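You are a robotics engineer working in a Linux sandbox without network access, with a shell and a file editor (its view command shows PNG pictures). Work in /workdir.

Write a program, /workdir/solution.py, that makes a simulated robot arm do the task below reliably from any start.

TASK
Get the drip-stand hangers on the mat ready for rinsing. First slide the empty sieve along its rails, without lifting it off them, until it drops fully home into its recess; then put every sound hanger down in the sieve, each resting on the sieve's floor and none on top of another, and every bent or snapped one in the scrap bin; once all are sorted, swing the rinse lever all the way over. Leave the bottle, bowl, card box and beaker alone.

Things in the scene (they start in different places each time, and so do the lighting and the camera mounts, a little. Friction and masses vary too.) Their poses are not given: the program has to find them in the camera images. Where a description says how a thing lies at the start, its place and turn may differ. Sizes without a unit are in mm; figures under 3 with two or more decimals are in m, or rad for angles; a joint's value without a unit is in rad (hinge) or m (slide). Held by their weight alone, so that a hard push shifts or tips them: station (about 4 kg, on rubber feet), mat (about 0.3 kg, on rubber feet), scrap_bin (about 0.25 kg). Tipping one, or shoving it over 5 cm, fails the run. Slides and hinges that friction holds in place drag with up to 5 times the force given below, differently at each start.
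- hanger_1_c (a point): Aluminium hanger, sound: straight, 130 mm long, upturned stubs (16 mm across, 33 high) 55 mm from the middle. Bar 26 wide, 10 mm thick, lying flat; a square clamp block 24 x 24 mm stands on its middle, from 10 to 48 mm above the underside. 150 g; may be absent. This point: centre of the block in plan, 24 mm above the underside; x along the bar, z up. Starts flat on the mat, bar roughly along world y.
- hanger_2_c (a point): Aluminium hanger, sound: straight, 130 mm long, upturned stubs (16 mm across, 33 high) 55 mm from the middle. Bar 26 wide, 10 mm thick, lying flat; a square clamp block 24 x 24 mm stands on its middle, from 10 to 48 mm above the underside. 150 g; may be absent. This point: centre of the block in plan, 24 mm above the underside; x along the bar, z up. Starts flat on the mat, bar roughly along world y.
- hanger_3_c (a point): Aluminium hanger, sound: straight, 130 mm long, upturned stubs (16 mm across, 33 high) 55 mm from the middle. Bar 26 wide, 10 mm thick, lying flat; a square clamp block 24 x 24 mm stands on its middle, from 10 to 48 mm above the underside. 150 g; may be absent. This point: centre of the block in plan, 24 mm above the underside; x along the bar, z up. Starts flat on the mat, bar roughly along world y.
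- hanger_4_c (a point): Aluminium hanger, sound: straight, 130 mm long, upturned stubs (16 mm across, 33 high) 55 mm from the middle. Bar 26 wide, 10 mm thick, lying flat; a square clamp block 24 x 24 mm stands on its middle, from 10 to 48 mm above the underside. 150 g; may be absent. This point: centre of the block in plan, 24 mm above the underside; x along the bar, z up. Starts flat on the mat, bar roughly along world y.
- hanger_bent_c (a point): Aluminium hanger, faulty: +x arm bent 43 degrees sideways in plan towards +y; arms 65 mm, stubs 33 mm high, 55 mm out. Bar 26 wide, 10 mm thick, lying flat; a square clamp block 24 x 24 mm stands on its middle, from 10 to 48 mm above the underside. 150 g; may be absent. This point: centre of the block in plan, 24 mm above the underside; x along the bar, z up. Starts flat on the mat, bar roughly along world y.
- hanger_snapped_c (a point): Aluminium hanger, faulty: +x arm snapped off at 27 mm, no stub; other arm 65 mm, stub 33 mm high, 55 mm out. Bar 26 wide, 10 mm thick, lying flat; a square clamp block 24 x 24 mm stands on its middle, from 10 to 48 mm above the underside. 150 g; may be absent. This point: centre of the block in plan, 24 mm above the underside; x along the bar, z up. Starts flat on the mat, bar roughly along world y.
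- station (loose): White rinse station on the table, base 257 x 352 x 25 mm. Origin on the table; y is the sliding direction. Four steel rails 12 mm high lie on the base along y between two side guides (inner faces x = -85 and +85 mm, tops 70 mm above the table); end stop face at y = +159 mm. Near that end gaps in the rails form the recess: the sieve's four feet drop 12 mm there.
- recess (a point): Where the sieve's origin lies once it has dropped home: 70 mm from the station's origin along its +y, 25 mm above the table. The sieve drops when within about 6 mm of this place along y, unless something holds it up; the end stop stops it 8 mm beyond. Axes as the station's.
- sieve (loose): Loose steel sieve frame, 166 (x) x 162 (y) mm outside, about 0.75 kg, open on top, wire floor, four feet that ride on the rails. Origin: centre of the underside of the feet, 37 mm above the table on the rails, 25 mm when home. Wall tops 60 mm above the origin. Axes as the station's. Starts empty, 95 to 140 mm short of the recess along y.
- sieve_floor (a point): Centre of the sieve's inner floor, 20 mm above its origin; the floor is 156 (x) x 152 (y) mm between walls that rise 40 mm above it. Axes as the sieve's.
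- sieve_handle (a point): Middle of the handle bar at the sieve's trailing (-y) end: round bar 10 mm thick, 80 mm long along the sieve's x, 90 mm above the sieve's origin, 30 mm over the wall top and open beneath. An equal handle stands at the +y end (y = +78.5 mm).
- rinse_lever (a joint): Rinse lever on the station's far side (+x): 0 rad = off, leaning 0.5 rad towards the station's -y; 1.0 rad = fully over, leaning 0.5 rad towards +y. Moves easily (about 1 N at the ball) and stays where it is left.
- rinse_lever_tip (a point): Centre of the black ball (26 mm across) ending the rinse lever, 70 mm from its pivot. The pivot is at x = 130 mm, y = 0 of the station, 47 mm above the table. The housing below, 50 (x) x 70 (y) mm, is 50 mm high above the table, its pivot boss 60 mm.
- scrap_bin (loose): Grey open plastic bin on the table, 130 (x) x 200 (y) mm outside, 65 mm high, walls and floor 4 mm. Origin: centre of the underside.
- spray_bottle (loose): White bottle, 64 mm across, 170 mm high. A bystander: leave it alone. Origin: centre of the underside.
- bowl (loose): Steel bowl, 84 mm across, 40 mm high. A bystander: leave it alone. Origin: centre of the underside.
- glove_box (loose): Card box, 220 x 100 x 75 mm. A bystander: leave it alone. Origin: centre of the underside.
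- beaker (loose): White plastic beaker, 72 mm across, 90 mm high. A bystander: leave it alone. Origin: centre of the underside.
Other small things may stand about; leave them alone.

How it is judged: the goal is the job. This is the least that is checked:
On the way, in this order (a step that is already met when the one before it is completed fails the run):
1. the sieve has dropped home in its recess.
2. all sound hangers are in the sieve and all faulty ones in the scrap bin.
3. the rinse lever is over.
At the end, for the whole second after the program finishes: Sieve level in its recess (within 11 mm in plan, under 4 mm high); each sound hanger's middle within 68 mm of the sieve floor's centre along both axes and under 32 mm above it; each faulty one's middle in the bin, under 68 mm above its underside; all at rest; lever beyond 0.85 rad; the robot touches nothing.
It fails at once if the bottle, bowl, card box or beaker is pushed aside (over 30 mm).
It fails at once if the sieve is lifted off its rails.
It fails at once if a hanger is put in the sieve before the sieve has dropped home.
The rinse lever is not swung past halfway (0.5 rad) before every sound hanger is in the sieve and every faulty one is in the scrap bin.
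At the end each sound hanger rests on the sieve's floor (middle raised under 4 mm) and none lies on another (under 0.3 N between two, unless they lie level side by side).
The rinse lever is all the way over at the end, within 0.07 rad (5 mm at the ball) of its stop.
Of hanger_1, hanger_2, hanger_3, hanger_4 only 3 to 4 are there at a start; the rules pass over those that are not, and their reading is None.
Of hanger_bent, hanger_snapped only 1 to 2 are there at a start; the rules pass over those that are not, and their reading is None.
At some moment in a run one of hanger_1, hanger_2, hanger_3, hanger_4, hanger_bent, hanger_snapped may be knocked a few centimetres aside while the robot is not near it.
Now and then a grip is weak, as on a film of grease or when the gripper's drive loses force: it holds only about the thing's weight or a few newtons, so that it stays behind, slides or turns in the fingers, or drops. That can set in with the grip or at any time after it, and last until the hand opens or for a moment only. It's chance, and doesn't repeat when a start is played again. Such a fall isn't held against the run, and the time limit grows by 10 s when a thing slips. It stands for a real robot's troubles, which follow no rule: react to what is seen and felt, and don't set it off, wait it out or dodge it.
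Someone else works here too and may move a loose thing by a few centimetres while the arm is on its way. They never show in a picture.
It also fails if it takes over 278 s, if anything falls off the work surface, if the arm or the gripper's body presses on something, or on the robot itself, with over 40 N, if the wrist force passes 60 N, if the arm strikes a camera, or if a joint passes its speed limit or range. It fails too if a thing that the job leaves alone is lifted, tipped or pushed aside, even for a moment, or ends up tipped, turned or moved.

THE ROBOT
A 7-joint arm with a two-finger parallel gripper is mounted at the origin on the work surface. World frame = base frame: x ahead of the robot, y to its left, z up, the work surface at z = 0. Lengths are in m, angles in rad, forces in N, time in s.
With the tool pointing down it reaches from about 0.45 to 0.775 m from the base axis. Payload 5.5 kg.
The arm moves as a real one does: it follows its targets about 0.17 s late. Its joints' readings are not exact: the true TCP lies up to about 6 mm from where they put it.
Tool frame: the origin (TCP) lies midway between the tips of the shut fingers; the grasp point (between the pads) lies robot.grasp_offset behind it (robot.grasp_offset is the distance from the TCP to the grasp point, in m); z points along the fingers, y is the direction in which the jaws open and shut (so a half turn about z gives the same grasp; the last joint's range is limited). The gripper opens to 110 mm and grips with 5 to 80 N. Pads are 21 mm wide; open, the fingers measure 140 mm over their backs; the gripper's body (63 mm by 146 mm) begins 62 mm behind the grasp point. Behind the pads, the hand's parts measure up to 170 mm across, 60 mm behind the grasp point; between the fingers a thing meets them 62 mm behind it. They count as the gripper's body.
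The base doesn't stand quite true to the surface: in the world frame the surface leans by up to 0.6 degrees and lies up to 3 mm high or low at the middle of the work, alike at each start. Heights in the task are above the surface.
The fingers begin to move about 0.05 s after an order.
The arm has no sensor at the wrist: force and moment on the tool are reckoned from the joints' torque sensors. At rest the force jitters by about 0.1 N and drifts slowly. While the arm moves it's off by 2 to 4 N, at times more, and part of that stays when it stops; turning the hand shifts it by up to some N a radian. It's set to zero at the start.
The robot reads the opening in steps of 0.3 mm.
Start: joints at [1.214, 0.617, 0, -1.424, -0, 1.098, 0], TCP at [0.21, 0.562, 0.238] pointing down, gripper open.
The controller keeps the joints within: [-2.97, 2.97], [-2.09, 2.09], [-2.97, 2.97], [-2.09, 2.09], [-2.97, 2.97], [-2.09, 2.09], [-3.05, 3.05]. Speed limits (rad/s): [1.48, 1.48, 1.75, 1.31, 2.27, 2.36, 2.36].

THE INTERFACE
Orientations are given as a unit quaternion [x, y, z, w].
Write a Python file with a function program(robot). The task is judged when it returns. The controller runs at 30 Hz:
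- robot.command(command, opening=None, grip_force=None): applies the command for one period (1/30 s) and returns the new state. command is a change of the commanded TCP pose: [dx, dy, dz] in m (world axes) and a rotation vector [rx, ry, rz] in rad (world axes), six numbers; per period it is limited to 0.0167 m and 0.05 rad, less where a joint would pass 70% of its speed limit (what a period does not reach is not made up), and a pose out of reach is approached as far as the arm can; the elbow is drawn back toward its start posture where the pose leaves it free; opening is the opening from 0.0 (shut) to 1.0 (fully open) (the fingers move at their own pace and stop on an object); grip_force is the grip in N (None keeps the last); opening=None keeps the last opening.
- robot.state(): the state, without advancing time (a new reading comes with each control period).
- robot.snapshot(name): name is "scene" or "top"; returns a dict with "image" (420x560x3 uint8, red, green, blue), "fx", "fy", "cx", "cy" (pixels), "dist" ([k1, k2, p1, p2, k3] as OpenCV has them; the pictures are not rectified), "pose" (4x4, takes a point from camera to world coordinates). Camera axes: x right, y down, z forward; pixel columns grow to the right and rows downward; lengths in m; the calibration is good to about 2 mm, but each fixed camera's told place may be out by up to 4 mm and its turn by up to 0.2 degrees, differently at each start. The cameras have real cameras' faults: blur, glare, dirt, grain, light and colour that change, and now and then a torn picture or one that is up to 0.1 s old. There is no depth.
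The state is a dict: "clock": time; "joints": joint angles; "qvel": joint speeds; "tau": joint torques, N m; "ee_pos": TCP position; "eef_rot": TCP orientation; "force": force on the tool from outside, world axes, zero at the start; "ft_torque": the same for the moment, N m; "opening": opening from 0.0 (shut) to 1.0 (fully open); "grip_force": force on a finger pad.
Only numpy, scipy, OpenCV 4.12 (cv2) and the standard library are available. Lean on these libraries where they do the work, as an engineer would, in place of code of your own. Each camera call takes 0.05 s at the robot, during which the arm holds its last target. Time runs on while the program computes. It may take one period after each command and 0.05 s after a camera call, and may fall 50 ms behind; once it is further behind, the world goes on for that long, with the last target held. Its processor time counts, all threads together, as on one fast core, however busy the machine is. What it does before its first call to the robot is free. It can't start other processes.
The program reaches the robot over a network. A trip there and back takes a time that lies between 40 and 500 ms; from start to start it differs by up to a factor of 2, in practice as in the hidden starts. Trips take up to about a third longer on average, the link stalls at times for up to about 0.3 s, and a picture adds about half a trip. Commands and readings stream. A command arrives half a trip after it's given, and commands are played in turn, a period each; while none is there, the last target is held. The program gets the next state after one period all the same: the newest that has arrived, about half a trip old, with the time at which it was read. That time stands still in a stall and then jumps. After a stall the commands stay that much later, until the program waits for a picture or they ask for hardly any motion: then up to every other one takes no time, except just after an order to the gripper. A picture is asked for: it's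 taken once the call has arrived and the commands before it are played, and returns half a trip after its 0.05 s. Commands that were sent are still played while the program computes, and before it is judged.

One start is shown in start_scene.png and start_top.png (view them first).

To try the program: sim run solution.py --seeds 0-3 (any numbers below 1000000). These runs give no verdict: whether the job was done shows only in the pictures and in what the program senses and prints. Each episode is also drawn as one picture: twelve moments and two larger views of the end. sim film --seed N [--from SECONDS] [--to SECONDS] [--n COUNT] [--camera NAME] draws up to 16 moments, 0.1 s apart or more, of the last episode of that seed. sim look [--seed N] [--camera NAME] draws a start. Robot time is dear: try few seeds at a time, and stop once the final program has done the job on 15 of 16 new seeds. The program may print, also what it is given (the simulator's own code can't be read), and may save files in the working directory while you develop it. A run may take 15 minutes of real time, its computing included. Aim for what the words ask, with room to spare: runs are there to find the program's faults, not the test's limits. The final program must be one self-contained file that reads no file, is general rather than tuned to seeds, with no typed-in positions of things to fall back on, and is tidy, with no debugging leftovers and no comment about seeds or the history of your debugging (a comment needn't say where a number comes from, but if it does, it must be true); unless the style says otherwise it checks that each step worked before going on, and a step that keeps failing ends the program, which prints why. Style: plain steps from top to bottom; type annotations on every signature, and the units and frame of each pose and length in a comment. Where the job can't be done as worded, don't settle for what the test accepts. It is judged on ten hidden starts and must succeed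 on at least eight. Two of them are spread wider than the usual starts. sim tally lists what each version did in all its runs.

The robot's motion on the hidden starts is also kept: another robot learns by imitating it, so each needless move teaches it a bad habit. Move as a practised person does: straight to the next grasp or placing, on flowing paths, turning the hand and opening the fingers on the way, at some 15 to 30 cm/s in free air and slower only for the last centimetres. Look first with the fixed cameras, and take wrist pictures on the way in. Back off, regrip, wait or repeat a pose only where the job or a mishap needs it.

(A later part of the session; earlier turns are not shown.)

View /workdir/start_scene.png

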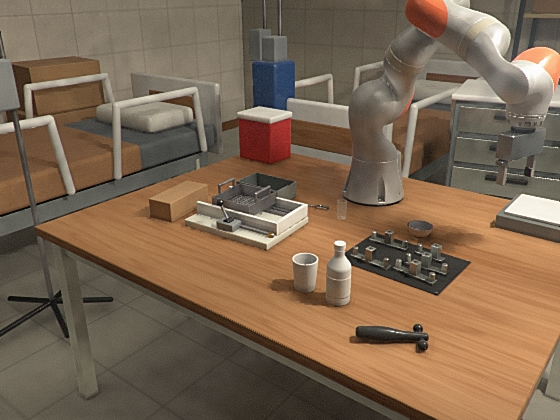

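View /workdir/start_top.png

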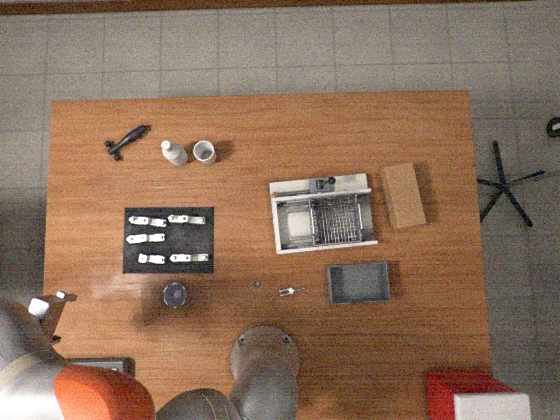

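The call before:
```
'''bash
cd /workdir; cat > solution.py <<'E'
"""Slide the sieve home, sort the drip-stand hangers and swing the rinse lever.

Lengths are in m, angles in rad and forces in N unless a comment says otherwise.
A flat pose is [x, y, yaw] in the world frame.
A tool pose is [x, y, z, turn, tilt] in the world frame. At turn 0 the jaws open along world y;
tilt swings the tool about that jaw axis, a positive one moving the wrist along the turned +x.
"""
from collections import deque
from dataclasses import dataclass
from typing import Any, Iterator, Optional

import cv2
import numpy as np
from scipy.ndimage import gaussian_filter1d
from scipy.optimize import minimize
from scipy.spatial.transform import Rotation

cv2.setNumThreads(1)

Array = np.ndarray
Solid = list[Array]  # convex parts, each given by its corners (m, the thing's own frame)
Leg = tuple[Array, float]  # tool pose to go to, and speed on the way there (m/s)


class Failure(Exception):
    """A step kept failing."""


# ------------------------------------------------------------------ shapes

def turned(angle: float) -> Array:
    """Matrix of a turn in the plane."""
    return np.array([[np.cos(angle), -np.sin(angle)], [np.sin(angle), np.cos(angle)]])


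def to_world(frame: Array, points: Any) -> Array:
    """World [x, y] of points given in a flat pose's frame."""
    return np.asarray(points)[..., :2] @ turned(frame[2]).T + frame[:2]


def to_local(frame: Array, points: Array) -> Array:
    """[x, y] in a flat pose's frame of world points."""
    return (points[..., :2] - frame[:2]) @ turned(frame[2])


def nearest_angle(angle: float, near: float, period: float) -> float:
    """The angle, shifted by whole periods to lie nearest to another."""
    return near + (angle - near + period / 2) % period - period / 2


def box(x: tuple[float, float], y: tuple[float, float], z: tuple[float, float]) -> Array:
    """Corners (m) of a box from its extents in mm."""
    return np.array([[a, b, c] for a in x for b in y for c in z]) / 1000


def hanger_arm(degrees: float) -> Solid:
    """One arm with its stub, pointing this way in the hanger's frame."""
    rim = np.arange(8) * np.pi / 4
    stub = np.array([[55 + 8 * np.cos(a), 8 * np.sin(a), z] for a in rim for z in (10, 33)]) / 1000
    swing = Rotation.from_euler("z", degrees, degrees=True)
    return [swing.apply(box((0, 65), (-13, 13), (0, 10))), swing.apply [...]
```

View /workdir/a.png

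```text
0 1.31 -29 be+1:0.96 so+1:0.95 so+1:0.94 so+1:0.97 so+1:0.84 | rest [0.84, 0.16]
Traceback (most recent call last):
  File "/workdir/off.py", line 29, in <module>
    if len(tops)>1: T.append(draw(t))
                             ~~~~^^^
  File "/workdir/off.py", line 7, in draw
    p=t.plan; z=2; im=cv2.cvtColor(S.window_of((p.light*110).clip(0,255).astype(np.uint8),(0,0),np.array(S.PLAN_SIZE)*z,z),cv2.COLOR_GRAY2BGR)
                                   ~~~~~~~~~~~^^^^^^^^^^^^^^^^^^^^^^^^^^^^^^^^^^^^^^^^^^^^^^^^^^^^^^^^^^^^^^^^^^^^^^^^^^^^
  File "/workdir/solution.py", line 274, in window_of
    return cv2.warpAffine(image, np.array([[zoom, 0, -corner[0]], [0, zoom, -corner[1]]]), tuple(map(int, size)))
           ~~~~~~~~~~~~~~^^^^^^^^^^^^^^^^^^^^^^^^^^^^^^^^^^^^^^^^^^^^^^^^^^^^^^^^^^^^^^^^^^^^^^^^^^^^^^^^^^^^^^^^
cv2.error: OpenCV(4.12.0) /io/opencv/modules/imgproc/src/imgwarp.cpp:2729: error: (-215:Assertion failed) (M0.type() == CV_32F || M0.type() == CV_64F) && M0.rows == 2 && M0.cols == 3 in function 'warpAffine'
```

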